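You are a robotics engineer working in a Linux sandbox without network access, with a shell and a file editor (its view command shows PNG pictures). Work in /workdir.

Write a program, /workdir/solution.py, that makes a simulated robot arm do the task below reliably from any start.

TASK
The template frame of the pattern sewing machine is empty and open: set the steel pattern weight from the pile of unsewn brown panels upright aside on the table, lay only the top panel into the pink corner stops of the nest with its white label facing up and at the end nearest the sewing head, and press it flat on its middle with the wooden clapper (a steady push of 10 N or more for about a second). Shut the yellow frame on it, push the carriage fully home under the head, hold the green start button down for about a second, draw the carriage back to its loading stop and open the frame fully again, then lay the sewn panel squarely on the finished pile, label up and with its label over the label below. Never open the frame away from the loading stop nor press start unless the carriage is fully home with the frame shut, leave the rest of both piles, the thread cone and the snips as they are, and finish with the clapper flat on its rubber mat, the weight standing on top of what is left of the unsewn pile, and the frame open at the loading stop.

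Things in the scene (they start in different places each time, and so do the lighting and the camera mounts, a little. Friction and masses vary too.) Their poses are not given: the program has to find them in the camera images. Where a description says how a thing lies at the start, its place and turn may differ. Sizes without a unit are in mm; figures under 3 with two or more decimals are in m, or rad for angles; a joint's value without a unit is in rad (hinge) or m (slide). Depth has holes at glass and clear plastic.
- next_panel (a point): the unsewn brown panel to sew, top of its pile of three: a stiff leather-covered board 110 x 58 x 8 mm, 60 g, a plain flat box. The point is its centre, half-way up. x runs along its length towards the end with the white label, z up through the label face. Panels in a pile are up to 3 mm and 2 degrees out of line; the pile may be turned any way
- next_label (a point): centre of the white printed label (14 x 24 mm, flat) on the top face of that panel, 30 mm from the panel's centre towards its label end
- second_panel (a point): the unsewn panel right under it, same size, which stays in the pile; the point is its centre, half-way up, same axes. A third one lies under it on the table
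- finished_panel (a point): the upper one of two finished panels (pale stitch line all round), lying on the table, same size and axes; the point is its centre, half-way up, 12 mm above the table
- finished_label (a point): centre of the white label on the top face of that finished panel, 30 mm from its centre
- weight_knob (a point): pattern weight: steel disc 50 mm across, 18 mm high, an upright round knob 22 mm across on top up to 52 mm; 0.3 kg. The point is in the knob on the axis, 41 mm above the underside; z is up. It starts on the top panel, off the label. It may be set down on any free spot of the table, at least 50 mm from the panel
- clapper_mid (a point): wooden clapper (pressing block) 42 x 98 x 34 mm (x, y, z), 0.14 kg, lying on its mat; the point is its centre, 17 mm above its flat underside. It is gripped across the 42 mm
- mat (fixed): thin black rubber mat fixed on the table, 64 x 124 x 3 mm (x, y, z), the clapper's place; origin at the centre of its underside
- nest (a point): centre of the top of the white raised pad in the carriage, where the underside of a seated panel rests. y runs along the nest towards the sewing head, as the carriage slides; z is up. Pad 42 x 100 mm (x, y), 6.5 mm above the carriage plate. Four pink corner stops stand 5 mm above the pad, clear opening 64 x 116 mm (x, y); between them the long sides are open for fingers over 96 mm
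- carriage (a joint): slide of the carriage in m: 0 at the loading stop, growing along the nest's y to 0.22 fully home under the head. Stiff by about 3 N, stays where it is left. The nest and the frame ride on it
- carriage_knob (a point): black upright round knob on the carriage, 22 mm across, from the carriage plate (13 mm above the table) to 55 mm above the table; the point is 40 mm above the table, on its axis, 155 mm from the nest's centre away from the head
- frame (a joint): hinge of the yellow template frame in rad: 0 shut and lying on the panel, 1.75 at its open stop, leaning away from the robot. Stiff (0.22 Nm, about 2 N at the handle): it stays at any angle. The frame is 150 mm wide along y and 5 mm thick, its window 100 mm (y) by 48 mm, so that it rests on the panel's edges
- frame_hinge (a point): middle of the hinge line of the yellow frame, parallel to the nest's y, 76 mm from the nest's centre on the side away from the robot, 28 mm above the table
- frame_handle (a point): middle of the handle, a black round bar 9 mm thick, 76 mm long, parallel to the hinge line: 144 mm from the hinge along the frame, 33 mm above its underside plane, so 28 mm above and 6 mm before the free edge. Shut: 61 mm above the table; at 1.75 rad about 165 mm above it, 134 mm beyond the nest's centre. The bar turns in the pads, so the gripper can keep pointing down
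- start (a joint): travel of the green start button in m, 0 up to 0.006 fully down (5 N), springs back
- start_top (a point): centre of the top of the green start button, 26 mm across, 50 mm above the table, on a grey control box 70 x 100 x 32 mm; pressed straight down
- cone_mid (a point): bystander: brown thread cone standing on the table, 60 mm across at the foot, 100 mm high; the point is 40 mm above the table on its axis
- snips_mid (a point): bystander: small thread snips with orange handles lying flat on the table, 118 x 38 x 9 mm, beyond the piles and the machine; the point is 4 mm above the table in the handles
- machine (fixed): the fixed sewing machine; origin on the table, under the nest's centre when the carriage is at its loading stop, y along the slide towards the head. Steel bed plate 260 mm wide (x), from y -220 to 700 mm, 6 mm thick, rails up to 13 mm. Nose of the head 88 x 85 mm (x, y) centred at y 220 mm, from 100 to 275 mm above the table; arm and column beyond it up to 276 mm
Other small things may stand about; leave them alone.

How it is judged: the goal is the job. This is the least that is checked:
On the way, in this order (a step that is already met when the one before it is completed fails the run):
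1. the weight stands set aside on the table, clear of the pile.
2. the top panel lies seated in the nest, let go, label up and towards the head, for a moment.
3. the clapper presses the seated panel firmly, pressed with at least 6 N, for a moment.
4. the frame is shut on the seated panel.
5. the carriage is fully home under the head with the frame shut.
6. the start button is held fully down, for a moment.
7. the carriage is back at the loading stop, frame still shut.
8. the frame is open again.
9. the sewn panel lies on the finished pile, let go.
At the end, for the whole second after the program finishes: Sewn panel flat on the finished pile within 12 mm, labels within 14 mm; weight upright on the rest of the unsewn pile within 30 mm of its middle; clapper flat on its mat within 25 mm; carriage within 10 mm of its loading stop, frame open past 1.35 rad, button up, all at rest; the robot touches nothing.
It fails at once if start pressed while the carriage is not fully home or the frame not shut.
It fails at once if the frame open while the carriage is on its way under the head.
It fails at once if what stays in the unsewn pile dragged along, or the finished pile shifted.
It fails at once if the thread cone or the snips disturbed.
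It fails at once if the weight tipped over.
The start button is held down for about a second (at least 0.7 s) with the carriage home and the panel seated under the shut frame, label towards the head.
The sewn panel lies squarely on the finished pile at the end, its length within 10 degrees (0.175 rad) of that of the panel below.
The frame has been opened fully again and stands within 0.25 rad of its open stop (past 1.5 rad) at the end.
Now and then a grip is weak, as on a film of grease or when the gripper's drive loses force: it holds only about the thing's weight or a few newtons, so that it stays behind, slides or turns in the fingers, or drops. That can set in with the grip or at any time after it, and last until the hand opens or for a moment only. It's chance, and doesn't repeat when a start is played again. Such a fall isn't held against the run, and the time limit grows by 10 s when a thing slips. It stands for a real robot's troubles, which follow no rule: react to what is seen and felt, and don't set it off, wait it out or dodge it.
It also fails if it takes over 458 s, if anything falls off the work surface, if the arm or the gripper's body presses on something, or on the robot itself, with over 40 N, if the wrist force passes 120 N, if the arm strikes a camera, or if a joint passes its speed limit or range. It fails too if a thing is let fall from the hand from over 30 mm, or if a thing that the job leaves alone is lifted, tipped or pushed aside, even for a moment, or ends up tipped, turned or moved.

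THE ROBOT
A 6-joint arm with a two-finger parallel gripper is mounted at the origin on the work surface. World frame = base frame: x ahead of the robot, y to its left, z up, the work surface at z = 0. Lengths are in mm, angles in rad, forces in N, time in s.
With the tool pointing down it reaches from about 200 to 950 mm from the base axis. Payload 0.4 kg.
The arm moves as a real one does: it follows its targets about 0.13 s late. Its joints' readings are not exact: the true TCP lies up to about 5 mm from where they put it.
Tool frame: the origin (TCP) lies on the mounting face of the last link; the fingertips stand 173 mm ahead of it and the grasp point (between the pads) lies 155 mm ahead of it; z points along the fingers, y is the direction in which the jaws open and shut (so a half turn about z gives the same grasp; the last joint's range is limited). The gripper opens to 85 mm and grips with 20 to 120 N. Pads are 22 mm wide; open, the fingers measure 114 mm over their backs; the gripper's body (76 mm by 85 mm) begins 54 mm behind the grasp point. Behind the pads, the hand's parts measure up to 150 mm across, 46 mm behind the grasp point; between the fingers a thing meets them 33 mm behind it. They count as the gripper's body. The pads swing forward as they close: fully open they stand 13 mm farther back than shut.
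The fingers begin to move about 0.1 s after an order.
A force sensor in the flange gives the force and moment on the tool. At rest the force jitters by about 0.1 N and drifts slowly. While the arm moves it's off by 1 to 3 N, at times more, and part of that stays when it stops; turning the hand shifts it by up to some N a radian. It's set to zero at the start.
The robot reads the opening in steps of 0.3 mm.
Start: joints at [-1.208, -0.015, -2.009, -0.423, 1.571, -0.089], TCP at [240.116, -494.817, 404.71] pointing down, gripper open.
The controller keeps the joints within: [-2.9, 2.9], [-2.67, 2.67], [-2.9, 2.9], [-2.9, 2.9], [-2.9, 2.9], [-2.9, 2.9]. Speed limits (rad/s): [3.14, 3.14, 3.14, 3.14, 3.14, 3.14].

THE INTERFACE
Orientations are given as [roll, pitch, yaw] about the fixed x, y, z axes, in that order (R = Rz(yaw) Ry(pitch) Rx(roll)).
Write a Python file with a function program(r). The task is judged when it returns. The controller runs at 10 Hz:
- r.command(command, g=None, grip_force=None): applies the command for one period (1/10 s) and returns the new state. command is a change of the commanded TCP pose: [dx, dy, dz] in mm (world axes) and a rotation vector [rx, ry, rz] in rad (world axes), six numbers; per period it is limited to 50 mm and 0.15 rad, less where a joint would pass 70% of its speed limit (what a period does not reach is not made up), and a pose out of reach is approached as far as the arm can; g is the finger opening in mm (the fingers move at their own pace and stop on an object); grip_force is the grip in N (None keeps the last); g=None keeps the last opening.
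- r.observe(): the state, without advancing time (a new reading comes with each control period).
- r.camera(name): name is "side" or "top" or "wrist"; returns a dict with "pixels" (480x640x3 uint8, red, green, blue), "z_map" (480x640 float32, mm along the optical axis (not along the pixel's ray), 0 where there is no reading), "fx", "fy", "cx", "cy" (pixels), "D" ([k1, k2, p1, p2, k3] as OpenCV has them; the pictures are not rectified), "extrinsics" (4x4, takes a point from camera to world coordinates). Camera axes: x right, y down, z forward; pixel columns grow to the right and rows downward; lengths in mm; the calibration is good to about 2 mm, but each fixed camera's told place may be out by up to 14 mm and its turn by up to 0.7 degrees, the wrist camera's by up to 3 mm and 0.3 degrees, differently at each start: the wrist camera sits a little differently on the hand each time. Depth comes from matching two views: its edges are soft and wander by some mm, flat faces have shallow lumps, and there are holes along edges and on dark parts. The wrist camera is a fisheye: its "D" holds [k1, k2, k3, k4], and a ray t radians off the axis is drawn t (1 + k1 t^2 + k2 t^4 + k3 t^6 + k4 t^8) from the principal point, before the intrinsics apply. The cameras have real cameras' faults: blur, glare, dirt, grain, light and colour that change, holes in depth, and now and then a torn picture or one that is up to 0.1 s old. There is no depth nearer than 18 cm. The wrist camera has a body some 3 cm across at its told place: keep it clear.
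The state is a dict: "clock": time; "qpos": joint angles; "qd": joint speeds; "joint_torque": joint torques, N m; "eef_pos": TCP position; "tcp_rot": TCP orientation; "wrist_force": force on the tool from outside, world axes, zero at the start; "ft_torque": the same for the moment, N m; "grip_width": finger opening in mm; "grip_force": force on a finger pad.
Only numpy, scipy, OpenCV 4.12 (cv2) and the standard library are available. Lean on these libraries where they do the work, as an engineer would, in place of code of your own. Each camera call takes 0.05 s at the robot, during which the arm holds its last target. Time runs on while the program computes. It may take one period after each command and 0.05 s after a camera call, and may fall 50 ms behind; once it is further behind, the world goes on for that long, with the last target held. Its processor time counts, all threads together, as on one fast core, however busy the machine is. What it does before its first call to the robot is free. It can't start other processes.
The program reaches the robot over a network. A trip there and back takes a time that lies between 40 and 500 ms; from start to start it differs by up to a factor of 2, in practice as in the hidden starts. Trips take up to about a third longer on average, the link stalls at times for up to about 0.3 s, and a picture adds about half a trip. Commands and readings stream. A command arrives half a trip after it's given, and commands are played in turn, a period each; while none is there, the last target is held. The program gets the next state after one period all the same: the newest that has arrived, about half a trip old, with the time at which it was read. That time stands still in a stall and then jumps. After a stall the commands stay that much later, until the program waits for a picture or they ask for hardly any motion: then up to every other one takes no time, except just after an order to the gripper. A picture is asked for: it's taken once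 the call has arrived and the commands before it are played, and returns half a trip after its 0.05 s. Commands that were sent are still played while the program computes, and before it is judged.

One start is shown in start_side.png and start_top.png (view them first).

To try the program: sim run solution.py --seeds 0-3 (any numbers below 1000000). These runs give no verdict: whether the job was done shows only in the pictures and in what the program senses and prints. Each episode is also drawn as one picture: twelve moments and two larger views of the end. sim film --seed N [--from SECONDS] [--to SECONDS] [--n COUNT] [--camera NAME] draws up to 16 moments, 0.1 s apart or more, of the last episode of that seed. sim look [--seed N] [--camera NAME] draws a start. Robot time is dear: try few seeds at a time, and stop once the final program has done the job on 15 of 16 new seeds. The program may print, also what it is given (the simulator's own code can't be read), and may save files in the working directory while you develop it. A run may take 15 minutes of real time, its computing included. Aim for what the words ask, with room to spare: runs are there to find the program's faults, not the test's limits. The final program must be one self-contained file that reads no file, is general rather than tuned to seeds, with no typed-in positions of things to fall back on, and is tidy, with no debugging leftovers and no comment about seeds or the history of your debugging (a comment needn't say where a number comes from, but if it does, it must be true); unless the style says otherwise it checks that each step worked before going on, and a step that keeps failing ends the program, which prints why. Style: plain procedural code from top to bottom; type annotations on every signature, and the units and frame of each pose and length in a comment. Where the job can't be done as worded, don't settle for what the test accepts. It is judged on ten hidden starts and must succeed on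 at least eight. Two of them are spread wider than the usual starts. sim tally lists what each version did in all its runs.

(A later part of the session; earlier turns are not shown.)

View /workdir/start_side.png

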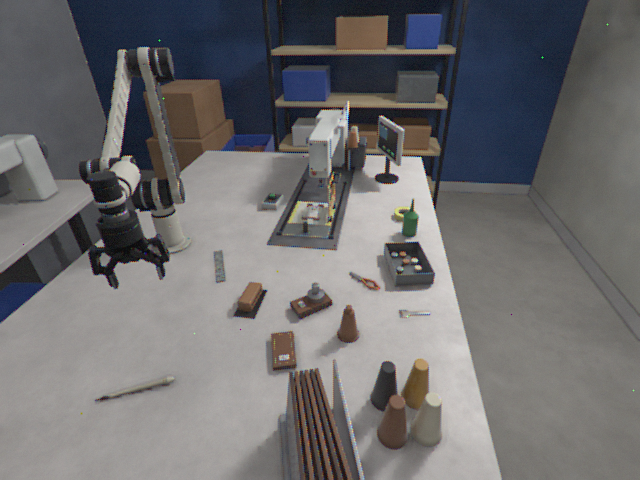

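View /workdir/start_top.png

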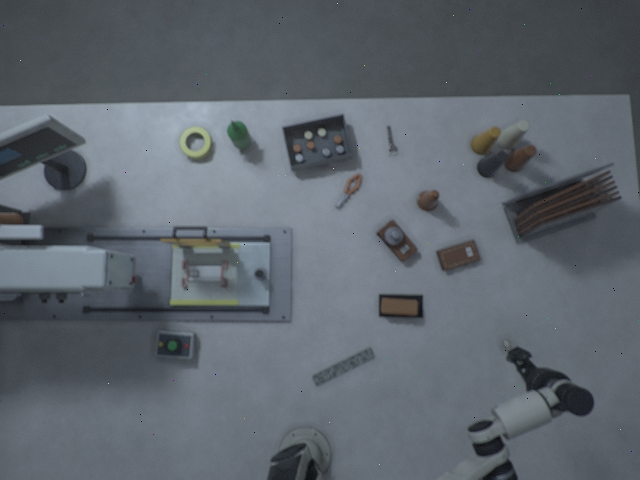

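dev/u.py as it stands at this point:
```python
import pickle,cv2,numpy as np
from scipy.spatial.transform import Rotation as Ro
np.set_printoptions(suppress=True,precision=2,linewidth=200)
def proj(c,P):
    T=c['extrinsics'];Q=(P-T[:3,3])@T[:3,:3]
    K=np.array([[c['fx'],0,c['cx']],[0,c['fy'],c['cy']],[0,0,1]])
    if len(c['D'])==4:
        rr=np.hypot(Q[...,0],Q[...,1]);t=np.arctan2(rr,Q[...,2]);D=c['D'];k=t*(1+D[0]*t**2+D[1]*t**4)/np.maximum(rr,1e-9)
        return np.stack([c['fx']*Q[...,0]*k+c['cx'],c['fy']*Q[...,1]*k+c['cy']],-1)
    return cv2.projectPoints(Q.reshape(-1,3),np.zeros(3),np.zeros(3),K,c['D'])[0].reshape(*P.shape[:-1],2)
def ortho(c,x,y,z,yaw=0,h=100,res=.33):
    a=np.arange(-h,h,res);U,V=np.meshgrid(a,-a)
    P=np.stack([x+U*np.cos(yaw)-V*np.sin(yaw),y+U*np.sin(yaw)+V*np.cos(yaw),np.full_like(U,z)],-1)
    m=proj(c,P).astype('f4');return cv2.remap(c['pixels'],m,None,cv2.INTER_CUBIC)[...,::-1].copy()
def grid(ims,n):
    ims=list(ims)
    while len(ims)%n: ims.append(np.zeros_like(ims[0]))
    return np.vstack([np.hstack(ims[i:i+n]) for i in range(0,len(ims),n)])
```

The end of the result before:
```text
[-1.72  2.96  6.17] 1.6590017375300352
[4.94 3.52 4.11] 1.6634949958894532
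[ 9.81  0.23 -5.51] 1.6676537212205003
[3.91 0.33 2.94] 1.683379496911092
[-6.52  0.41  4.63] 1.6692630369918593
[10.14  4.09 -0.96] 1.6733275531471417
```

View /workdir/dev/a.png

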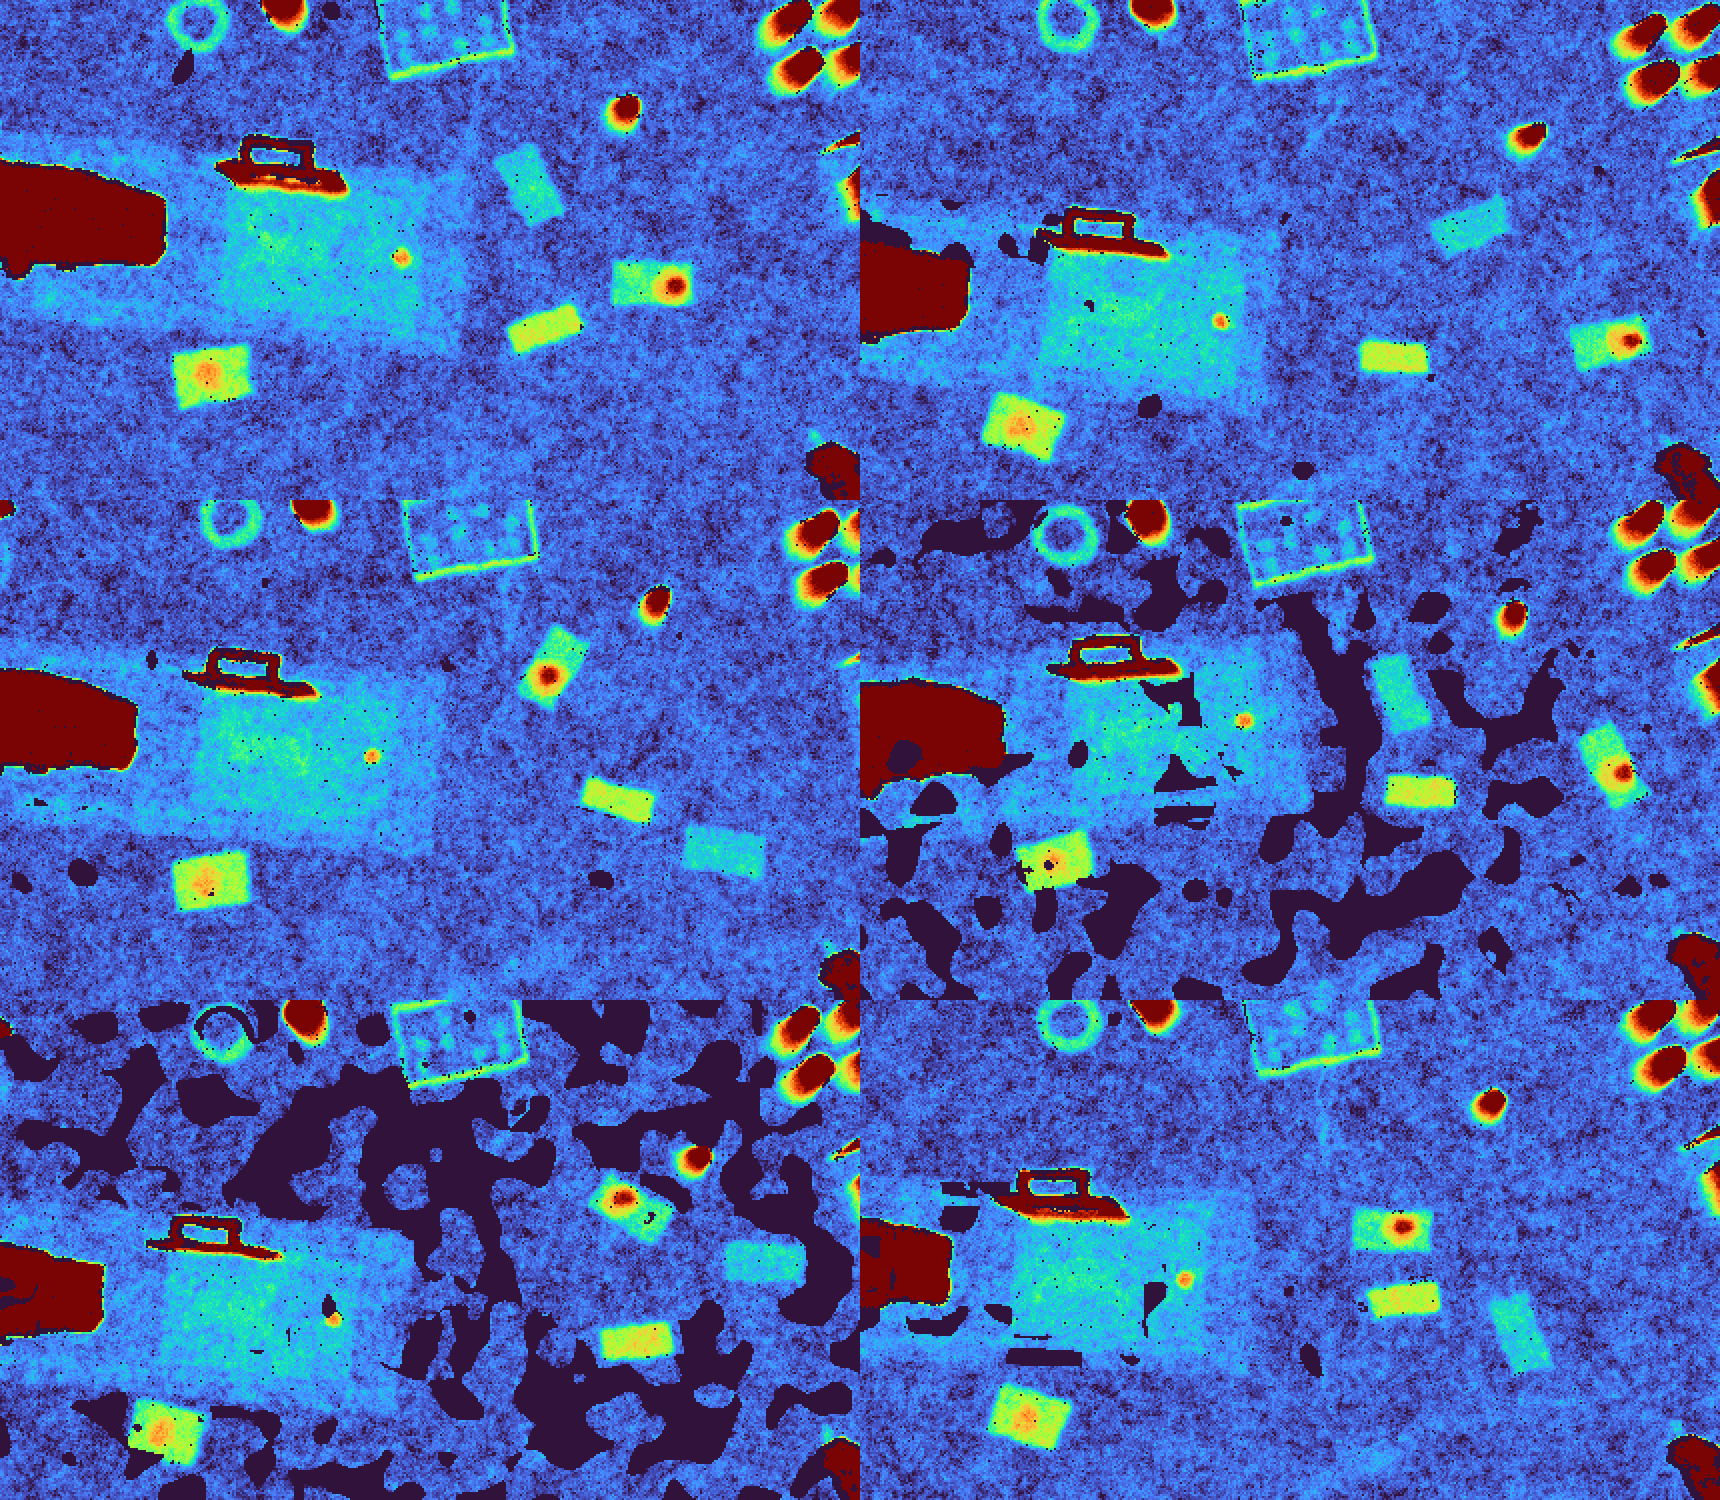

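```bash
cd /workdir; cat > dev/core0.py <<'E'
import numpy as np, cv2
from scipy import ndimage, optimize
from scipy.spatial.transform import Rotation
def K_(p): return np.array([[p['fx'],0,p['cx']],[0,p['fy'],p['cy']],[0,0,1.]])
def project(p,P):
    T=p['extrinsics'];Q=((P.reshape(-1,3)-T[:3,3])@T[:3,:3])[:,None]
    f=cv2.fisheye.projectPoints if len(p['D'])==4 else cv2.projectPoints
    return f(Q,np.zeros(3),np.zeros(3),K_(p),np.asarray(p['D']))[0].reshape(*P.shape[:-1],2).astype('f4')
X0,Y0,CELL=150,-750,2
def survey(p):
    v,u=np.mgrid[:480,:640];x=cv2.undistortPoints(np.stack([u,v],-1).reshape(-1,1,2).astype('f4'),K_(p),p['D']).reshape(480,640,2)
    T=p['extrinsics'].copy();z=p['z_map'];C=np.dstack([x*z[...,None],z])[z>0];P=C@T[:3,:3].T+T[:3,3]
    Q=P[(abs(P[:,2])<35)][::11]
    A=np.c_[Q[:,:2],np.ones(len(Q))];m=np.ones(len(Q),bool)
    for t in(8,5,3,3):
        k=np.linalg.lstsq(A[m],Q[m,2],rcond=None)[0];m=abs(A@k-Q[:,2])<t
    T[2,3]-=k@[T[0,3],T[1,3],1];T[:3,:3]=Rotation.from_rotvec([-k[1],k[0],0]).as_matrix()@T[:3,:3]
    P=C@T[:3,:3].T+T[:3,3];p=dict(p,extrinsics=T)
    gx,gy=np.mgrid[X0:950:CELL,Y0:650:CELL].astype(float)
    H=np.full(gx.shape,-99.,'f4');i=np.round((P[:,:2]-[X0,Y0])/CELL).astype(int);ok=((i>=0)&(i<H.shape)).all(1)
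    np.maximum.at(H,tuple(i[ok].T),P[ok,2])
    d,idx=ndimage.distance_transform_edt(H==-99,return_indices=True);H=cv2.medianBlur(H[tuple(idx)],5);hole=d>2
    col=cv2.remap(cv2.medianBlur(p['pixels'],3),project(p,np.dstack([gx,gy,np.full_like(gx,22)])),None,cv2.INTER_LINEAR).astype('f4')+4
    col/=np.median(col[(abs(H)<4)&~hole],0)
    return H,hole,col
def coarse(p):
    H,hole,col=survey(p)
    red=(col[...,0]-col[...,1])/col.sum(2);green=(col[...,1]-np.maximum(col[...,0],col[...,2]))/col.sum(2)
    m=np.where(hole,red>.04,H>10)
    m=ndimage.binary_opening(ndimage.binary_fill_holes(m),iterations=3)
    lab,n=ndimage.label(m);out={};bl=[]
    for j in range(1,n+1):
        c=np.argwhere(lab==j);(a,b),(w,h),ang=cv2.minAreaRect((c*CELL+[X0,Y0]).astype('f4'))
        if w<h:w,h,ang=h,w,ang+90
        hh=H[lab==j];bl.append((a,b,np.radians(ang),w,h,np.median(hh),np.percentile(hh,97),np.median(red[lab==j])))
        if 85<w<130 and 35<h<85 and bl[-1][-1]>.02:
            if 10<np.median(hh)<20:k='fin'
            elif bl[-1][6]>50:k='pile'
            elif 30<np.median(hh)<44:k='clap'
            else: k='?'
            if k in out: k+='2'
            out[k]=np.array(bl[-1])
            if k=='pile': out['w']=c[hh>45].mean(0)*CELL+[X0,Y0]
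    best=(-9,)
    for yaw in np.radians(np.arange(-30,31,1.5)):
        a,b=np.mgrid[-90:91:CELL,-90:91:CELL];u=abs(a*np.cos(yaw)+b*np.sin(yaw));v=abs(-a*np.sin(yaw)+b*np.cos(yaw))
        t=np.exp(-((u-27)/10)**2-((v-59)/6)**2).astype('f4')
        s=cv2.matchTemplate(np.clip(red,0,.05),t,cv2.TM_CCOEFF_NORMED)*((H>8)&(H<35))[45:-45,45:-45];_,mx,_,(jj,ii)=cv2.minMaxLoc(s)
        best=max(best,(mx,X0+(ii+45)*CELL,Y0+(jj+45)*CELL,yaw))
    out['nest']=np.array(best[1:]+best[:1])
    g=cv2.blur(green,(7,7))*((H>25)&(H<60)&(cv2.blur((H>20).astype('f4'),(25,25))>.8));_,mx,_,(jj,ii)=cv2.minMaxLoc(g)
    out['btn']=np.array([X0+ii*CELL,Y0+jj*CELL,mx])
    return out,H,hole,col
E
cat > dev/v6.py <<'E'
from u import *
from core0 import *
import time
acc=[];ims=[]
for i in range(16):
    c=pickle.load(open('dev/data/s%d.pkl'%i,'rb'))[1]['top'];t=time.time();o,H,hole,col=coarse(c)
    print(i,round(time.time()-t,2));[print('   ',k,v) for k,v in o.items()]
    x,y,a,_=o['nest'];U,V=np.meshgrid(np.arange(-200,200,.5),np.arange(350,-250,-.5))
    acc.append(cv2.remap(col,((y+U*np.sin(a)+V*np.cos(a)-Y0)/CELL).astype('f4'),((x+U*np.cos(a)-V*np.sin(a)-X0)/CELL).astype('f4'),1))
A=np.clip(np.mean(acc,0)*170,0,255).astype('u1')[...,::-1]
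B=cv2.resize(cv2.applyColorMap(np.clip(H,0,255).astype('u1'),cv2.COLORMAP_TURBO).transpose(1,0,2)[::-1],(686,1200))
cv2.imwrite('dev/a.png',np.hstack([A,B]))
for y in range(-560,-750,-20):print(y,H[200:330,(y-Y0)//2].max())
E
python3 dev/v6.py
```

View /workdir/dev/a.png

```text
0 0.55
    clap [ 442.4  -192.2     1.89  110.68   51.23   32.9    37.81    0.1 ]
    pile [ 503.19 -342.28    1.54  115.57   65.25   24.46   69.48    0.02]
    w [ 496.97 -363.94]
    fin [ 642.77 -173.48    0.42  109.56   61.11   15.01   20.94    0.07]
    nest [542.    46.    -0.13   0.44]
    btn [926.   168.     0.13]
1 0.46
    fin [ 442.94 -487.88    1.02  117.21   62.54   15.72   19.23    0.07]
    clap [ 481.61 -160.98    1.01  109.38   48.52   33.13   39.86    0.1 ]
    pile [ 572.   -310.      1.57  124.     64.     23.79   65.58    0.03]
    w [ 573.28 -331.11]
    nest [524.   208.     0.1    0.47]
    btn [904.   180.     0.14]
2 0.43
    clap [ 397.81 -182.07    1.53  104.97   50.26   34.13   38.34    0.1 ]
    pile [ 422.27 -492.26    1.78  115.57   64.69   23.64   64.93    0.04]
    w [ 425.38 -505.42]
    fin [ 584.83 -294.32    1.98  113.49   59.44   13.87   17.69    0.09]
    pile2 [ 812.19 -632.13    1.86  103.05   62.36   44.46  109.31    0.07]
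    nest [456.   216.    -0.08   0.49]
    btn [290.   340.     0.12]
3 0.43
    pile [ 411.68 -466.56    1.46  117.24   62.96   24.82   67.67    0.04]
    w [ 410.39 -484.68]
    clap [ 457.5  -290.5     1.37  109.43   55.7    33.56   39.66    0.08]
    fin [ 572.74 -131.48    0.08  117.08   57.38   14.49   18.52    0.09]
    nest [528.   178.     0.03   0.47]
    btn [360.   280.     0.12]
4 0.44
    clap [ 357.67 -249.65    1.61  108.22   54.75   34.8    40.13    0.08]
    fin [ 373.89 -415.31    1.54  106.07   58.14   14.55   18.69    0.08]
    pile [ 571.78 -127.11    0.02  120.86   67.88   24.68   64.19    0.03]
    w [ 550.16 -126.77]
    nest [482.   250.    -0.08   0.5 ]
    btn [296.   334.     0.14]
5 0.48
    pile [ 417.49 -312.3     2.64  117.63   62.98   22.61   67.22    0.04]
    w [ 405.02 -308.7 ]
    clap [ 412.29 -155.77    1.93  105.57   50.8    34.4    38.73    0.09]
    fin [ 644.85 -186.22    3.11  109.44   59.12   15.14   19.98    0.09]
    pile2 [ 801.62 -631.68    1.85  107.97   68.68   43.33  107.05    0.07]
    nest [544.   324.    -0.05   0.47]
    btn [908.   176.     0.12]
6 0.43
    pile [ 435.5  -484.5     2.36  115.97   66.47   24.19   66.34    0.04]
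    w [ 419.54 -471.15]
    clap [ 416.38 -150.3     1.8   102.99   51.27   33.53   39.43    0.09]
    fin [ 650.54 -191.14    2.65  113.65   60.55   15.56   19.82    0.08]
    nest [504.   278.    -0.03   0.46]
    btn [338.   384.     0.14]
7 0.43
    fin [ 399.26 -419.11    1.46  112.1    60.67   13.73   18.78    0.08]
    clap [ 468.06 -270.76    1.33  107.2    49.96   32.45   36.7     0.09]
    pile [ 653.27 -175.71    2.63  114.22   66.24   23.86   69.88    0.03]
    w [ 634.81 -166.03]
    nest [518.   228.    -0.05   0.48]
    btn [336.   300.     0.13]
8 0.43
    pile [ 368.3  -381.1     1.25  115.74   59.45   24.46   64.85    0.03]
    w [ 377.19 -357.67]
    clap [ 386.46 -218.31    1.23  101.98   53.28   33.49   38.75    0.08]
    fin [ 517.   -264.      0.79  111.72   57.98   15.25   19.73    0.08]
    nest [448.   272.     0.05   0.47]
    btn [288.   330.     0.13]
9 0.4
    pile [ 519.67 -474.26    0.42  121.44   67.62   24.51   64.05    0.03]
    w [ 509.66 -478.02]
    clap [ 492.76 -200.65    1.5   104.7    50.02   34.02   39.37    0.09]
    fin [ 635.7  -176.1     0.32  111.94   59.45   16.61   20.68    0.08]
    nest [586.   202.     0.05   0.47]
    btn [920.   192.     0.11]
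10 0.44
    clap [ 488.51 -194.21    1.26  106.1    52.7    32.05   37.87    0.09]
    fin [ 519.   -401.      1.57  114.     58.     14.1    18.95    0.08]
    pile [ 625.22 -255.49    1.35  112.15   69.42   26.27   68.53    0.04]
    w [ 624.22 -273.94]
    nest [554.   194.    -0.08   0.48]
    btn [370.   290.     0.09]
11 0.4
    clap [ 407.45 -297.79    1.68  106.26   54.85   33.48   41.47    0.06]
    fin [ 520.34 -481.89    1.48  114.24   57.74   13.76   18.6     0.05]
    pile [ 598.93 -292.83    1.02  112.75   65.29   23.27   66.49    0.03]
    w [ 608.93 -276.94]
    nest [454.   282.    -0.1    0.48]
    btn [896.  190.    0.1]
12 0.41
    clap [ 323.6  -297.2     1.25  108.78   51.86   33.92   39.81    0.11]
    fin [ 420.48 -507.76    2.52  111.55   59.29   14.13   18.98    0.07]
    pile [ 561.14 -174.13    0.81  114.11   63.4    22.67   65.89    0.05]
    w [ 570.26 -165.39]
    pile2 [ 799.   -632.      2.36  114.55   60.81   49.69  109.17    0.07]
    nest [454.   282.    -0.08   0.49]
    btn [284.   328.     0.14]
13 0.41
    fin [ 413.65 -337.1     0.37  112.75   61.1    14.93   19.43    0.07]
    clap [ 463.13 -172.25    1.68  106.46   50.35   34.05   39.5     0.08]
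    pile [ 561.54 -158.46    1.54  114.01   63.75   24.09   68.18    0.04]
    w [ 564.18 -171.29]
    nest [498.   288.    -0.05   0.47]
    btn [300.   362.     0.06]
14 0.41
    fin [ 395.67 -473.77    2.29  109.84   57.68   14.15   19.66    0.08]
    clap [ 378.16 -195.03    1.41  103.9    48.66   33.54   38.38    0.08]
    pile [ 562.19 -128.31    2.54  111.69   61.44   25.52   66.8     0.03]
    w [ 542.23 -115.85]
    nest [478.   236.     0.08   0.48]
    btn [298.   316.     0.14]
15 0.46
    clap [ 400.99 -259.37    1.39  108.48   50.62   33.07   38.76    0.09]
    fin [ 516.61 -292.28    3.11  109.66   61.8    15.78   20.33    0.07]
    pile [ 594.6  -124.15    1.02  113.42   65.66   24.51   65.16    0.03]
    w [ 603.29 -108.85]
    nest [542.   256.    -0.1    0.51]
    btn [362.   288.     0.14]
-560 88.64569
-580 40.59277
-600 136.30981
-620 152.00471
-640 151.14595
-660 149.93169
-680 150.30585
-700 150.93277
-720 150.66592
-740 146.81984
```

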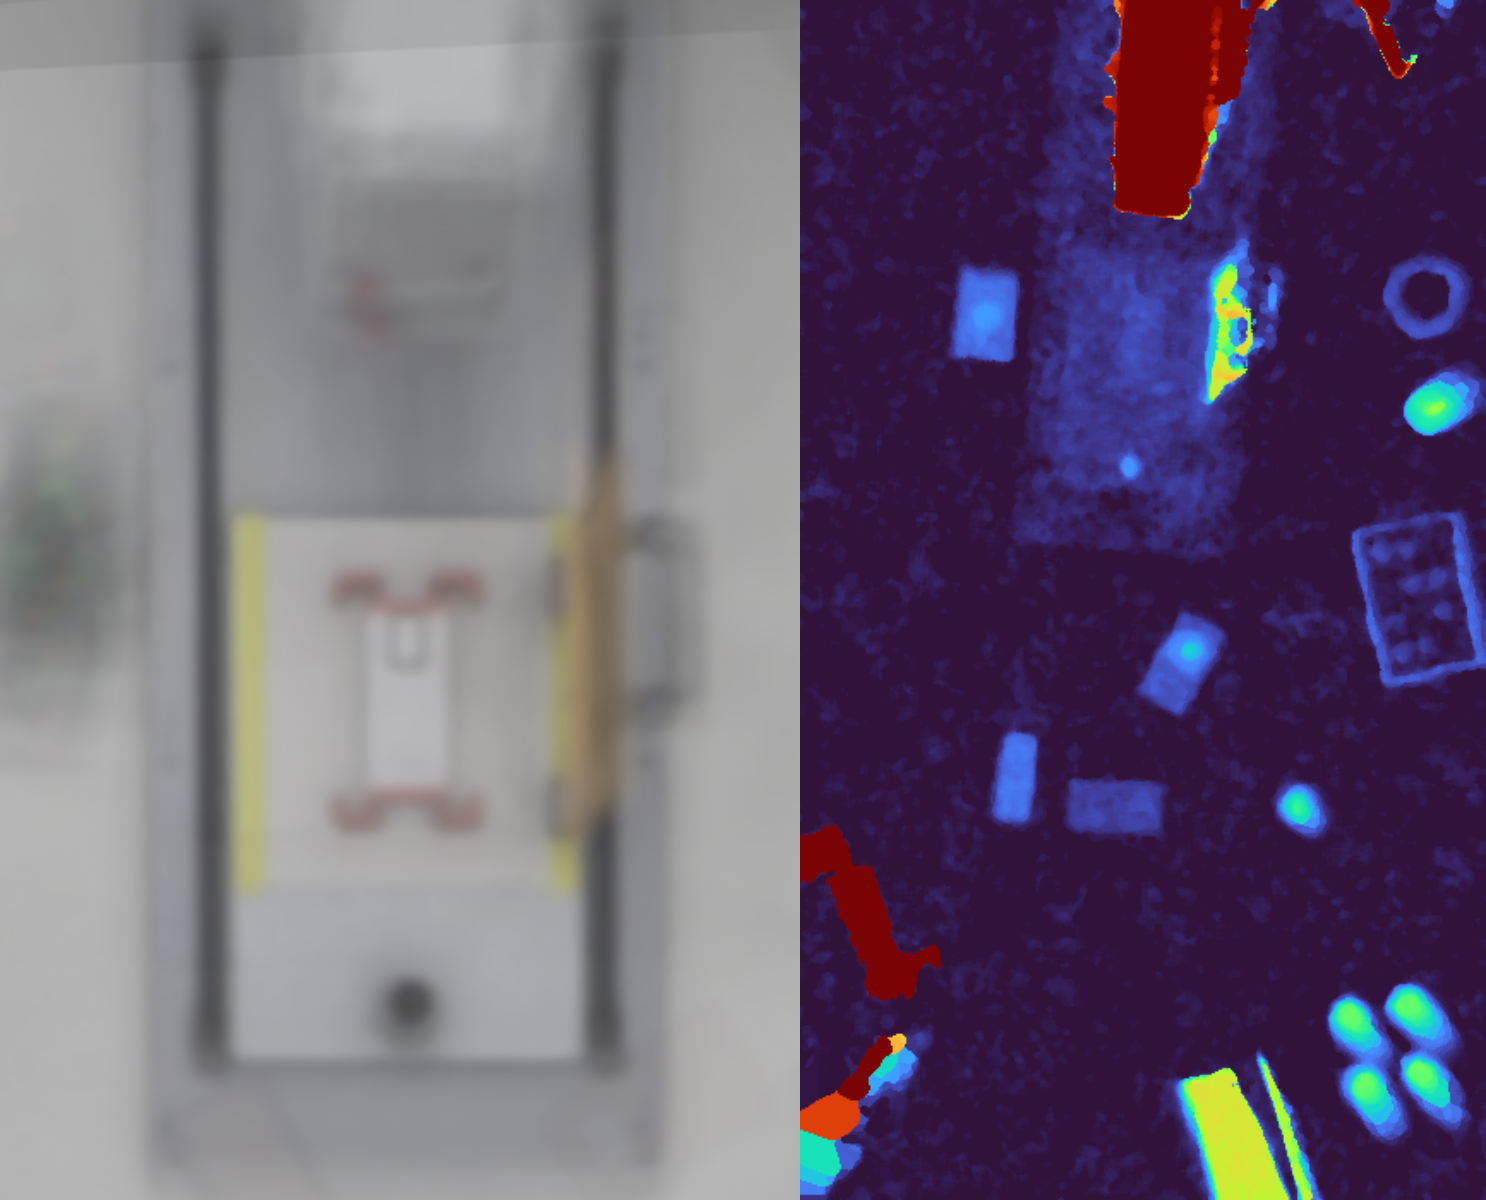

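```bash
cd /workdir; cat > dev/part1.py <<'E'
"""Sew one panel on the pattern sewing machine.

Units are mm, rad, N and s throughout.  "World" is the robot's base frame as
the joint readings give it.  A pose is the array [x, y, z, yaw]: an origin in
the world and a turn about the vertical.  The hand always points down; its yaw
is the heading of the tool's x axis (the camera's side), and the jaws close
across that heading.
"""
from dataclasses import dataclass, field
from typing import Any, Callable

import cv2
import numpy as np
from scipy import ndimage, optimize
from scipy.spatial.transform import Rotation

Array = np.ndarray
Picture = dict[str, Any]

# The hand; lengths in mm, tool frame.
TIP = 173.0                        # TCP to the shut fingertips
CAMERA = np.array([82.0, -23.0, 31.0])  # wrist camera's nominal place
WRIST_RANGE = 2.7                  # rad of the last joint that are used
STIFFNESS = 14.0                   # N/mm of the arm against a vertical push
PARK = np.array([130.0, -480.0, 400.0])  # TCP, world, out of the top camera's way

# The top camera's map of the table; mm, world.
MAP_LOW = np.array([150.0, -750.0])
MAP_HIGH = np.array([950.0, 650.0])
CELL = 2.0


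class StepFailed(Exception):
    """A step of the job could not be done."""


@dataclass
class Arm:
    """The robot and what is known about it."""
    r: Any
    state: dict[str, Any]   # newest reading
    pos: Array              # commanded TCP position, mm, world
    yaw: float              # commanded heading, rad, not wrapped
    # Correction to the wrist camera's told pose: shift (mm), turn (rad), camera frame.
    mount: Array = field(default_factory=lambda: np.zeros(6))


@dataclass
class Survey:
    """The table seen from the top camera, on the map's grid ([x, y] cells)."""
    height: Array           # mm above the table
    unseen: Array           # True where the depth has a hole
    colour: Array           # RGB as a share of the bare table's
    # What to add to a place on the map to have it in the world, mm.
    shift: Array = field(default_factory=lambda: np.zeros(2))


# ---------------------------------------------------------------- geometry

def wrap(angle: float, period: float = 2 * np.pi) -> float:
    """The angle brought within half a period of zero."""
    return (angle + period / 2) % period - period / 2


def heading(yaw: float) -> Array:
    """Horizontal unit vector, world."""
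    return np.array([np.cos(yaw), np.sin(yaw), 0.0])


def to_world(pose: Array, points: Any) -> Array:
    """Points given in the pose's frame (mm), in the world."""
    return pose[:3] + np.asarray(points, float) @ Rotation.from_euler("z", pose[3]).as_matrix().T


def to_local(pose: Array, points: Array) -> Array:
    """Points given in the world (mm), in the pose's frame."""
    return (points - pose[:3]) @ Rotation.from_euler("z", pose[3]).as_matrix()


def reach_of_tips(opening: float) -> float:
    """TCP to fingertips (mm) at an opening (mm): the pads swing on an arc."""
    return TIP - 56.8 + float(np.sqrt(57.15 ** 2 - (opening / 2 - 6.2) ** 2))


def wrist_yaws(place: Array, yaw: float, period: float) -> list[float]:
    """The headings yaw + k * period that the last joint allows over a place (mm, world)."""
    base = np.arctan2(place[1], place[0]) - 50.0 / np.hypot(place[0], place[1])
    turns = wrap(yaw, period) + period * np.arange(-12, 13)
    return [float(turn) for turn in turns if abs(turn - base) < WRIST_RANGE]


# ------------------------------------------------------------------ motion

def step(arm: Arm, shift: Any = (0, 0, 0), turn: float = 0.0,
         opening: float | None = None, force: float | None = None) -> None:
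    """One control period: shift in mm (world), turn in rad, opening in mm, force in N."""
    arm.state = arm.r.command([*map(float, shift), 0.0, 0.0, float(turn)], opening, force)
    arm.pos = arm.pos + shift
    arm.yaw += turn


def pause(arm: Arm, periods: int) -> None:
    """Hold the target."""
    for _ in range(periods):
        step(arm)


def ease(periods: float) -> Array:
    """Shares of a smooth move that are done after each of its periods."""
    count = max(2, int(np.ceil(periods)))
    return (1 - np.cos(np.linspace(0, np.pi, count + 1)[1:])) / 2


def move(arm: Arm, target: Array, yaw: float | None = None, speed: float = 200.0) -> None:
    """Send the TCP straight to a target (mm, world) at a mean speed in mm/s."""
    start, start_yaw = arm.pos, arm.yaw
    turn = 0.0 if yaw is None else yaw - start_yaw
    length = float(np.linalg.norm(target - start))
    if length < 0.05 and abs(turn) < 1e-3:
        return
    for share in ease(10 * max(length / speed, np.sqrt(length / 180.0), abs(turn) / 0.85)):
        step(arm, start + share * (target - start) - arm.pos, start_yaw + share * turn - arm.yaw)


def move_to_height(arm: Arm, z: float, speed: float = 200.0) -> None:
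    """Send the TCP straight up or down to z (mm, world)."""
    move(arm, np.array([*arm.pos[:2], z]), speed=speed)


def settle(arm: Arm) -> None:
    """Wait until the readings show the arm at rest at its target."""
    for _ in range(16):
        step(arm)
        if (np.linalg.norm(arm.state["eef_pos"] - arm.pos) < 1.2
                and abs(wrap(arm.state["tcp_rot"][2] - arm.yaw)) < 0.01
                and np.abs(arm.state["qd"]).max() < 0.015):
            return


def mean_force(arm: Arm, periods: int = 3) -> Array:
    """Wrist force (N, world) averaged while the target is held."""
    forces = []
    for _ in range(periods):
        step(arm)
        forces.append(arm.state["wrist_force"])
    return np.mean(forces, axis=0)


def set_fingers(arm: Arm, opening: float, force: float | None = None) -> float:
    """Order an opening (mm) and return the width at which the fingers stop."""
    widths = [arm.state["grip_width"]]
    ordered = arm.state["clock"]
    step(arm, opening=opening, force=force)
    clock = ordered
    while arm.state["clock"] < ordered + 4.0:
        step(arm)
        if arm.state["clock"] == clock:
            continue
        clock = arm.state["clock"]
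        widths.append(arm.state["grip_width"])
        began = abs(widths[-1] - widths[0]) > 1.0 or clock > ordered + 1.5
        if abs(widths[-1] - opening) < 0.8 or (began and len(widths) > 3 and np.ptp(widths[-3:]) < 0.4):
            break
    return arm.state["grip_width"]


def feel(arm: Arm, way: Array, length: float, limit: float, lead: float = 1.6) -> Array | None:
    """Creep along a unit vector (world) for a length (mm) until `limit` N push back.

    The target never runs far over `lead` mm ahead of the readings, which bounds
    the force whatever the link's delay.  Returns the TCP position read at the
    contact (mm, world), or None if nothing was met.
    """
    settle(arm)
    rest = mean_force(arm)
    end = arm.pos @ way + length
    lag = (arm.pos - arm.state["eef_pos"]) @ way
    waited = 0
    while waited < 9:
        ahead = (arm.pos - arm.state["eef_pos"]) @ way - lag
        pace = min(np.clip(lead - ahead, 0.05, lead / 3), max(end - arm.pos @ way, 0.0))
        waited += pace < 1e-6
        step(arm, way * pace)
        if (rest - arm.state["wrist_force"]) @ way > limit:
            contact = arm.state["eef_pos"].copy()
            step(arm, -way * max((arm.pos - contact) @ way - lag - 0.2, 0.0))
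            return contact
    return None


# ----------------------------------------------------------------- cameras

def intrinsics(picture: Picture) -> Array:
    """OpenCV's camera matrix."""
    return np.array([[picture["fx"], 0, picture["cx"]], [0, picture["fy"], picture["cy"]], [0, 0, 1.0]])


def project(picture: Picture, points: Array) -> Array:
    """Pixels at which points (mm, world) are drawn."""
    pose = picture["extrinsics"]
    local = (points.reshape(-1, 1, 3) - pose[:3, 3]) @ pose[:3, :3]
    lens = cv2.fisheye if len(picture["D"]) == 4 else cv2
    pixels = lens.projectPoints(local, np.zeros(3), np.zeros(3), intrinsics(picture), np.asarray(picture["D"]))[0]
    return pixels.reshape(*points.shape[:-1], 2)


def remounted(picture: Picture, mount: Array) -> Picture:
    """The picture with its camera shifted (mm) and turned (rad) in the camera frame."""
    change = np.eye(4)
    change[:3, :3] = Rotation.from_rotvec(mount[3:]).as_matrix()
    change[:3, 3] = mount[:3]
    return {**picture, "extrinsics": picture["extrinsics"] @ change}


def snap(arm: Arm) -> Picture:
    """A wrist picture with the arm at rest in free air."""
    pause(arm, 5)
    picture = remounted(arm.r.camera("wrist"), arm.mount)
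    step(arm)
    return picture


def take_survey(arm: Arm) -> Survey:
    """Map the table with the top camera, levelled on the table's own plane."""
    return make_survey(arm.r.camera("top"))


def make_survey(picture: Picture) -> Survey:
    """Height and colour maps from one top picture."""
    rows, columns = np.nonzero(picture["z_map"] > 0)
    pixels = np.stack([columns, rows], axis=1).astype(np.float32)[:, None]
    rays = cv2.undistortPoints(pixels, intrinsics(picture), np.asarray(picture["D"]))[:, 0]
    local = np.c_[rays, np.ones(len(rays))] * picture["z_map"][rows, columns, None]
    pose = picture["extrinsics"].copy()
    table = local[::11] @ pose[:3, :3].T + pose[:3, 3]
    table = table[np.abs(table[:, 2]) < 35]
    terms = np.c_[table[:, :2], np.ones(len(table))]
    flat = np.ones(len(table), bool)
    for tolerance in (8, 5, 3, 3):
        plane = np.linalg.lstsq(terms[flat], table[flat, 2], rcond=None)[0]
        flat = np.abs(terms @ plane - table[:, 2]) < tolerance
    pose[2, 3] -= plane @ [*pose[:2, 3], 1]
    pose[:3, :3] = Rotation.from_rotvec([-plane[1], plane[0], 0]).as_matrix() @ pose[:3, :3]

    points = local @ pose[:3, :3].T + pose[:3, 3]
    x, y = np.mgrid[MAP_LOW[0]:MAP_HIGH[0]:CELL, MAP_LOW[1]:MAP_HIGH[1]:CELL]
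    cells = np.round((points[:, :2] - MAP_LOW) / CELL).astype(int)
    inside = ((cells >= 0) & (cells < x.shape)).all(axis=1)
    height = np.full(x.shape, -np.inf, np.float32)
    np.maximum.at(height, tuple(cells[inside].T), points[inside, 2])
    gap, nearest = ndimage.distance_transform_edt(np.isinf(height), return_indices=True)
    height = cv2.medianBlur(height[tuple(nearest)], 5)

    grid = project({**picture, "extrinsics": pose}, np.dstack([x, y, np.full_like(x, 22.0)]))
    colour = cv2.remap(cv2.medianBlur(picture["pixels"], 3), grid.astype(np.float32), None,
                       cv2.INTER_LINEAR).astype(np.float32) + 4
    return Survey(height, gap > 2, colour / np.median(colour[np.abs(height) < 4], axis=0))


# ------------------------------------------------- rough finding, from above

def redness(colour: Array) -> Array:
    """How far red outweighs green, as a share of the brightness."""
    return (colour[..., 0] - colour[..., 1]) / colour.sum(axis=-1)


def map_places(survey: Survey, mask: Array) -> Array:
    """Places (x, y in mm, world) of the masked cells."""
    return MAP_LOW + survey.shift + CELL * np.argwhere(mask)


def distance_map(survey: Survey, place: Array) -> Array:
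    """Each cell's horizontal distance (mm) from a place in the world."""
    x, y = np.indices(survey.height.shape, sparse=True)
    cell = (place[:2] - survey.shift - MAP_LOW) / CELL
    return CELL * np.hypot(x - cell[0], y - cell[1])


def find_blocks(survey: Survey) -> dict[str, Array]:
    """Poses of the piles' and the clapper's top faces and the weight's underside (world)."""
    red = redness(survey.colour)
    raised = ndimage.binary_fill_holes(np.where(survey.unseen, red > 0.04, survey.height > 10))
    labels, count = ndimage.label(ndimage.binary_opening(raised, iterations=4))
    # Length, width, height of the top face and greatest height, mm, as soft depth shows them.
    looks = {"unsewn": (115, 64, 24, 67), "finished": (112, 60, 16, 20), "clapper": (106, 51, 34, 39)}
    found, misfits = {}, dict.fromkeys(looks, 16.0)
    for index in range(1, count + 1):
        blob = labels == index
        centre, sides, degrees = cv2.minAreaRect(map_places(survey, blob).astype(np.float32))
        if np.percentile(red[blob], 70) < 0.025:
            continue
        seen = np.array([max(sides), min(sides), *np.percentile(survey.height[blob], [50, 97])])
        yaw = np.radians(degrees + 90 * (sides[1] > sides[0]))
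        for name, look in looks.items():
            misfit = np.sum(((seen - look) / [9, 7, 3.5, 9]) ** 2)
            if misfit < misfits[name]:
                misfits[name] = misfit
                found[name] = np.array([*centre, 37.0 if name == "clapper" else look[2], yaw])
                if name == "unsewn":
                    knob = blob & (survey.height > seen[3] - 18)
                    found["weight"] = np.array([*map_places(survey, knob).mean(axis=0), 24.0, yaw])
    return found


def find_machine(survey: Survey) -> Array:
    """Pose of the machine (world), by its pink stops, yellow strip, rails and knob."""
    colour = survey.colour
    grey = colour.mean(axis=2)
    cues = [np.clip(redness(colour), 0, 0.05),
            np.clip((colour[..., 1] - colour[..., 2]) / colour.sum(axis=2), 0, 0.1),
            np.clip(1 - grey / cv2.blur(grey, (21, 21)), 0, 0.4)]
    half = 95
    dx, dy = CELL * np.mgrid[-half:half + 1, -half:half + 1]
    best = (-np.inf, None)
    for yaw in np.radians(np.arange(-32, 33, 2.0)):
        x, y = dx * np.cos(yaw) + dy * np.sin(yaw), dy * np.cos(yaw) - dx * np.sin(yaw)
        shapes = [np.exp(-((abs(x) - 27) / 10) ** 2 - ((abs(y) - 59) / 6) ** 2),
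                  (abs(x + 79) < 8) & (abs(y) < 94),
                  ((abs(abs(x) - 100) < 7) & (abs(y) < 160)) | (np.hypot(x, y + 155) < 12)]
        score = sum(cv2.matchTemplate(cue, shape.astype(np.float32), cv2.TM_CCOEFF_NORMED)
                    for cue, shape in zip(cues, shapes))
        _, top, _, (column, row) = cv2.minMaxLoc(score)
        if top > best[0]:
            best = (top, np.array([*(MAP_LOW + survey.shift + CELL * np.array([row + half, column + half])), 0.0, yaw]))
    return best[1]


def find_button(survey: Survey) -> Array:
    """Pose of the start button's top (world): the greenest spot on a low, broad box."""
    colour = survey.colour
    green = (colour[..., 1] - np.maximum(colour[..., 0], colour[..., 2])) / colour.sum(axis=2)
    box = cv2.blur(((survey.height > 20) & (survey.height < 62)).astype(np.float32), (27, 27)) > 0.8
    score = cv2.GaussianBlur(green, (0, 0), 3) * (box & (ndimage.maximum_filter(survey.height, 21) < 70))
    return np.array([*map_places(survey, score == score.max())[0], 50.0, 0.0])
E
cat > dev/v7.py <<'E'
from u import *
from part1 import *
import time
for i in range(16):
    c=pickle.load(open('dev/data/s%d.pkl'%i,'rb'))[1]['top'];t=time.process_time();s=make_survey(c);b=find_blocks(s);m=find_machine(s);g=find_button(s)
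    print(i,round(time.process_time()-t,2),len(b),b.get('unsewn'),m,to_local(m,g[:3]))
E
python3 dev/v7.py
cat > dev/tour.py <<'E'
import pickle
def program(r):
    s=r.observe();arm=Arm(r,s,s['eef_pos'].copy(),float(s['tcp_rot'][2]));P={}
    move(arm,PARK);pause(arm,14);arm.pos=arm.state['eef_pos'].copy()
    P['top']=r.camera('top');sv=make_survey(P['top']);b=find_blocks(sv);m=find_machine(sv);g=find_button(sv);P['b']=(b,m,g)
    def over(n,p,z,yaw,cam=True):
        t=np.array([p[0],p[1],z])
        if cam: t[:2]-=to_world(np.array([0,0,0,yaw]),CAMERA*[1,-1,0])[:2]
        move(arm,t,yaw);P[n]=snap(arm);print(n,(arm.state['eef_pos']-arm.pos).round(2),arm.state['clock'])
    u=b['unsewn'];w=b['weight']
    move(arm,np.array([w[0],w[1],330]))
    over('w',w,280,-0.5)
    over('c1',u,280,-2.0,False);over('c2',u,280,-2.0+np.pi,False)
    over('fin',b['finished'],270,0)
    over('clap',b['clapper'],270,0)
    y=m[3]
    over('knob',to_world(m,[0,-155,0]),270,y-np.pi/2)
    over('n1',to_world(m,[0,0,0]),270,y-np.pi/2,False)
    over('n2',to_world(m,[-70,-10,0]),250,y-np.pi/2,False)
    over('n3',to_world(m,[-150,-20,0]),250,y,False)
    over('btn',g,270,y)
    pickle.dump(P,open('/workdir/dev/data/t_%d.pkl'%int(m[0]*1000+m[1]),'wb'));print(m)
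E
cat dev/part1.py dev/tour.py > dev/run.py; time sim run dev/run.py --seeds 2,9,11,13; ls dev/data
```

```text
0 1.1 4 [ 503.21 -342.28   24.      1.54] [558.  162.    0.   -0.1] [-184.75   93.2    50.  ]
1 0.97 4 [ 572.   -310.     24.      1.57] [528.  208.    0.    0.1] [-170.65   60.17   50.  ]
2 1.0 4 [ 422.03 -492.15   24.      1.78] [460.   216.     0.    -0.07] [-176.24  111.98   50.  ]
3 1.04 4 [ 411.65 -466.49   24.      1.45] [530. 178.   0.   0.] [-170.  102.   50.]
4 1.02 4 [ 571.78 -127.11   24.      0.02] [488.  250.    0.   -0.1] [-199.73   63.47   50.  ]
5 1.01 4 [ 418.07 -312.62   24.      2.64] [546.   324.     0.    -0.03] [-197.56   41.13   50.  ]
6 1.05 4 [ 435.   -484.     24.      2.36] [504. 278.   0.   0.] [-168.  104.   50.]
7 1.05 4 [ 653.27 -175.71   24.      2.63] [522.   228.     0.    -0.03] [-188.33   63.47   50.  ]
8 1.05 4 [ 368.37 -381.53   24.      1.23] [450.   272.     0.     0.07] [-157.7    67.16   50.  ]
9 1.05 4 [ 520.45 -473.88   24.      0.4 ] [590.   202.     0.     0.03] [-175.7   126.21   50.  ]
10 1.05 4 [ 625.47 -255.32   24.      1.35] [558.   194.     0.    -0.07] [-196.23   82.51   50.  ]
11 1.02 4 [ 599.1  -292.54   24.      1.02] [458.  282.    0.   -0.1] [-184.86   75.09   50.  ]
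12 1.09 4 [ 561.48 -174.38   24.      0.82] [458.   282.     0.    -0.07] [-176.65   31.76   50.  ]
13 1.04 4 [ 561.92 -158.11   24.      1.52] [504.   288.     0.    -0.03] [-206.53   68.83   50.  ]
14 1.04 4 [ 562.56 -128.26   24.      2.53] [482.   238.     0.     0.07] [-178.11   90.65   50.  ]
15 1.07 4 [ 594.6  -124.15   24.      1.02] [546.  256.    0.   -0.1] [-184.35   12.8    50.  ]
seed 2: ran (32.66 s, 0.84 s of it while the program computed)
  peaks (forces smoothed over 0.04 s; joint_speed as a share of its limit): {'wrist_N': 1.72, 'joint_speed': 0.65}
  printed:
    w [-0.31 -0.33  0.13] 6.9
    c1 [0.11 0.06 0.06] 9.775
    c2 [-0.01 -0.06  0.04] 14.525
    fin [ 0.07 -0.    0.07] 17.0167
    clap [0.07 0.02 0.08] 19.35
    knob [0.04 0.02 0.  ] 22.4417
    n1 [-0.12  0.37 -0.04] 24.1417
    n2 [-0.04  0.28  0.06] 25.9417
    n3 [0.08 0.06 0.12] 28.9417
    btn [-0.1   0.12  0.01] 31.1
    [ 4.60000000e+02  2.16000000e+02  0.00000000e+00 -6.98131701e-02]
seed 9: ran (34.64 s, 0.77 s of it while the program computed)
  peaks (forces smoothed over 0.04 s; joint_speed as a share of its limit): {'wrist_N': 2.99, 'joint_speed': 0.57}
  printed:
    w [-0.15 -0.28  0.06] 7.425
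    c1 [0.16 0.06 0.03] 10.4833
    c2 [ 0.09 -0.03  0.01] 15.4333
    fin [ 0.16 -0.04  0.05] 18.0833
    clap [ 0.11 -0.03 -0.02] 20.3083
    knob [0.1  0.17 0.  ] 23.6
    n1 [ 0.03  0.38 -0.01] 25.525
    n2 [0.16 0.07 0.06] 27.525
    n3 [0.17 0.07 0.13] 30.6583
    btn [-0.05  0.24 -0.04] 32.9917
    [5.9000000e+02 2.0200000e+02 0.0000000e+00 3.4906585e-02]
seed 11: ran (35.63 s, 0.77 s of it while the program computed)
  peaks (forces smoothed over 0.04 s; joint_speed as a share of its limit): {'wrist_N': 3.02, 'joint_speed': 0.56}
  printed:
    w [-0.07 -0.55  0.01] 8.1167
    c1 [ 0.14  0.06 -0.04] 11.0917
    c2 [0.17 0.06 0.09] 16.05
    fin [ 0.05 -0.01 -0.01] 18.5417
    clap [0.22 0.08 0.01] 20.975
    knob [0.15 0.1  0.09] 25.0333
    n1 [0.04 0.19 0.04] 26.925
    n2 [0.09 0.14 0.  ] 28.7833
    n3 [0.15 0.06 0.04] 31.925
    btn [-0.13  0.14  0.01] 33.975
    [ 4.56000000e+02  2.82000000e+02  0.00000000e+00 -1.04719755e-01]
seed 13: ran (33.76 s, 0.83 s of it while the program computed)
  peaks (forces smoothed over 0.04 s; joint_speed as a share of its limit): {'wrist_N': 2.92, 'joint_speed': 0.6}
  printed:
    w [ 0.24 -0.02  0.11] 7.9917
    c1 [0.19 0.14 0.04] 10.8417
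    c2 [0.22 0.14 0.05] 15.6333
    fin [ 0.08 -0.07  0.07] 18.2333
    clap [0.28 0.22 0.13] 20.275
    knob [ 0.16  0.01 -0.  ] 23.6
    n1 [-0.07  0.43  0.06] 25.4
    n2 [0.16 0.11 0.07] 27.2417
    n3 [0.19 0.06 0.07] 30.175
    btn [-0.07  0.19  0.01] 32.2167
    [ 5.04000000e+02  2.88000000e+02  0.00000000e+00 -6.98131701e-02]
seed 2 drawn, picture: /workdir/pics/film_22_2.png
seed 9 drawn, picture: /workdir/pics/film_22_9.png
seed 11 drawn, picture: /workdir/pics/film_22_11.png
seed 13 drawn, picture: /workdir/pics/film_22_13.png
4 run
p1.pkl
s0.pkl
s1.pkl
s10.pkl
s11.pkl
s12.pkl
s13.pkl
s14.pkl
s15.pkl
s2.pkl
s3.pkl
s4.pkl
s5.pkl
s6.pkl
s7.pkl
s8.pkl
s9.pkl
t_456282.pkl
t_460216.pkl
t_504288.pkl
t_590202.pkl

real	0m42.717s
user	0m0.026s
sys	0m0.004s
```

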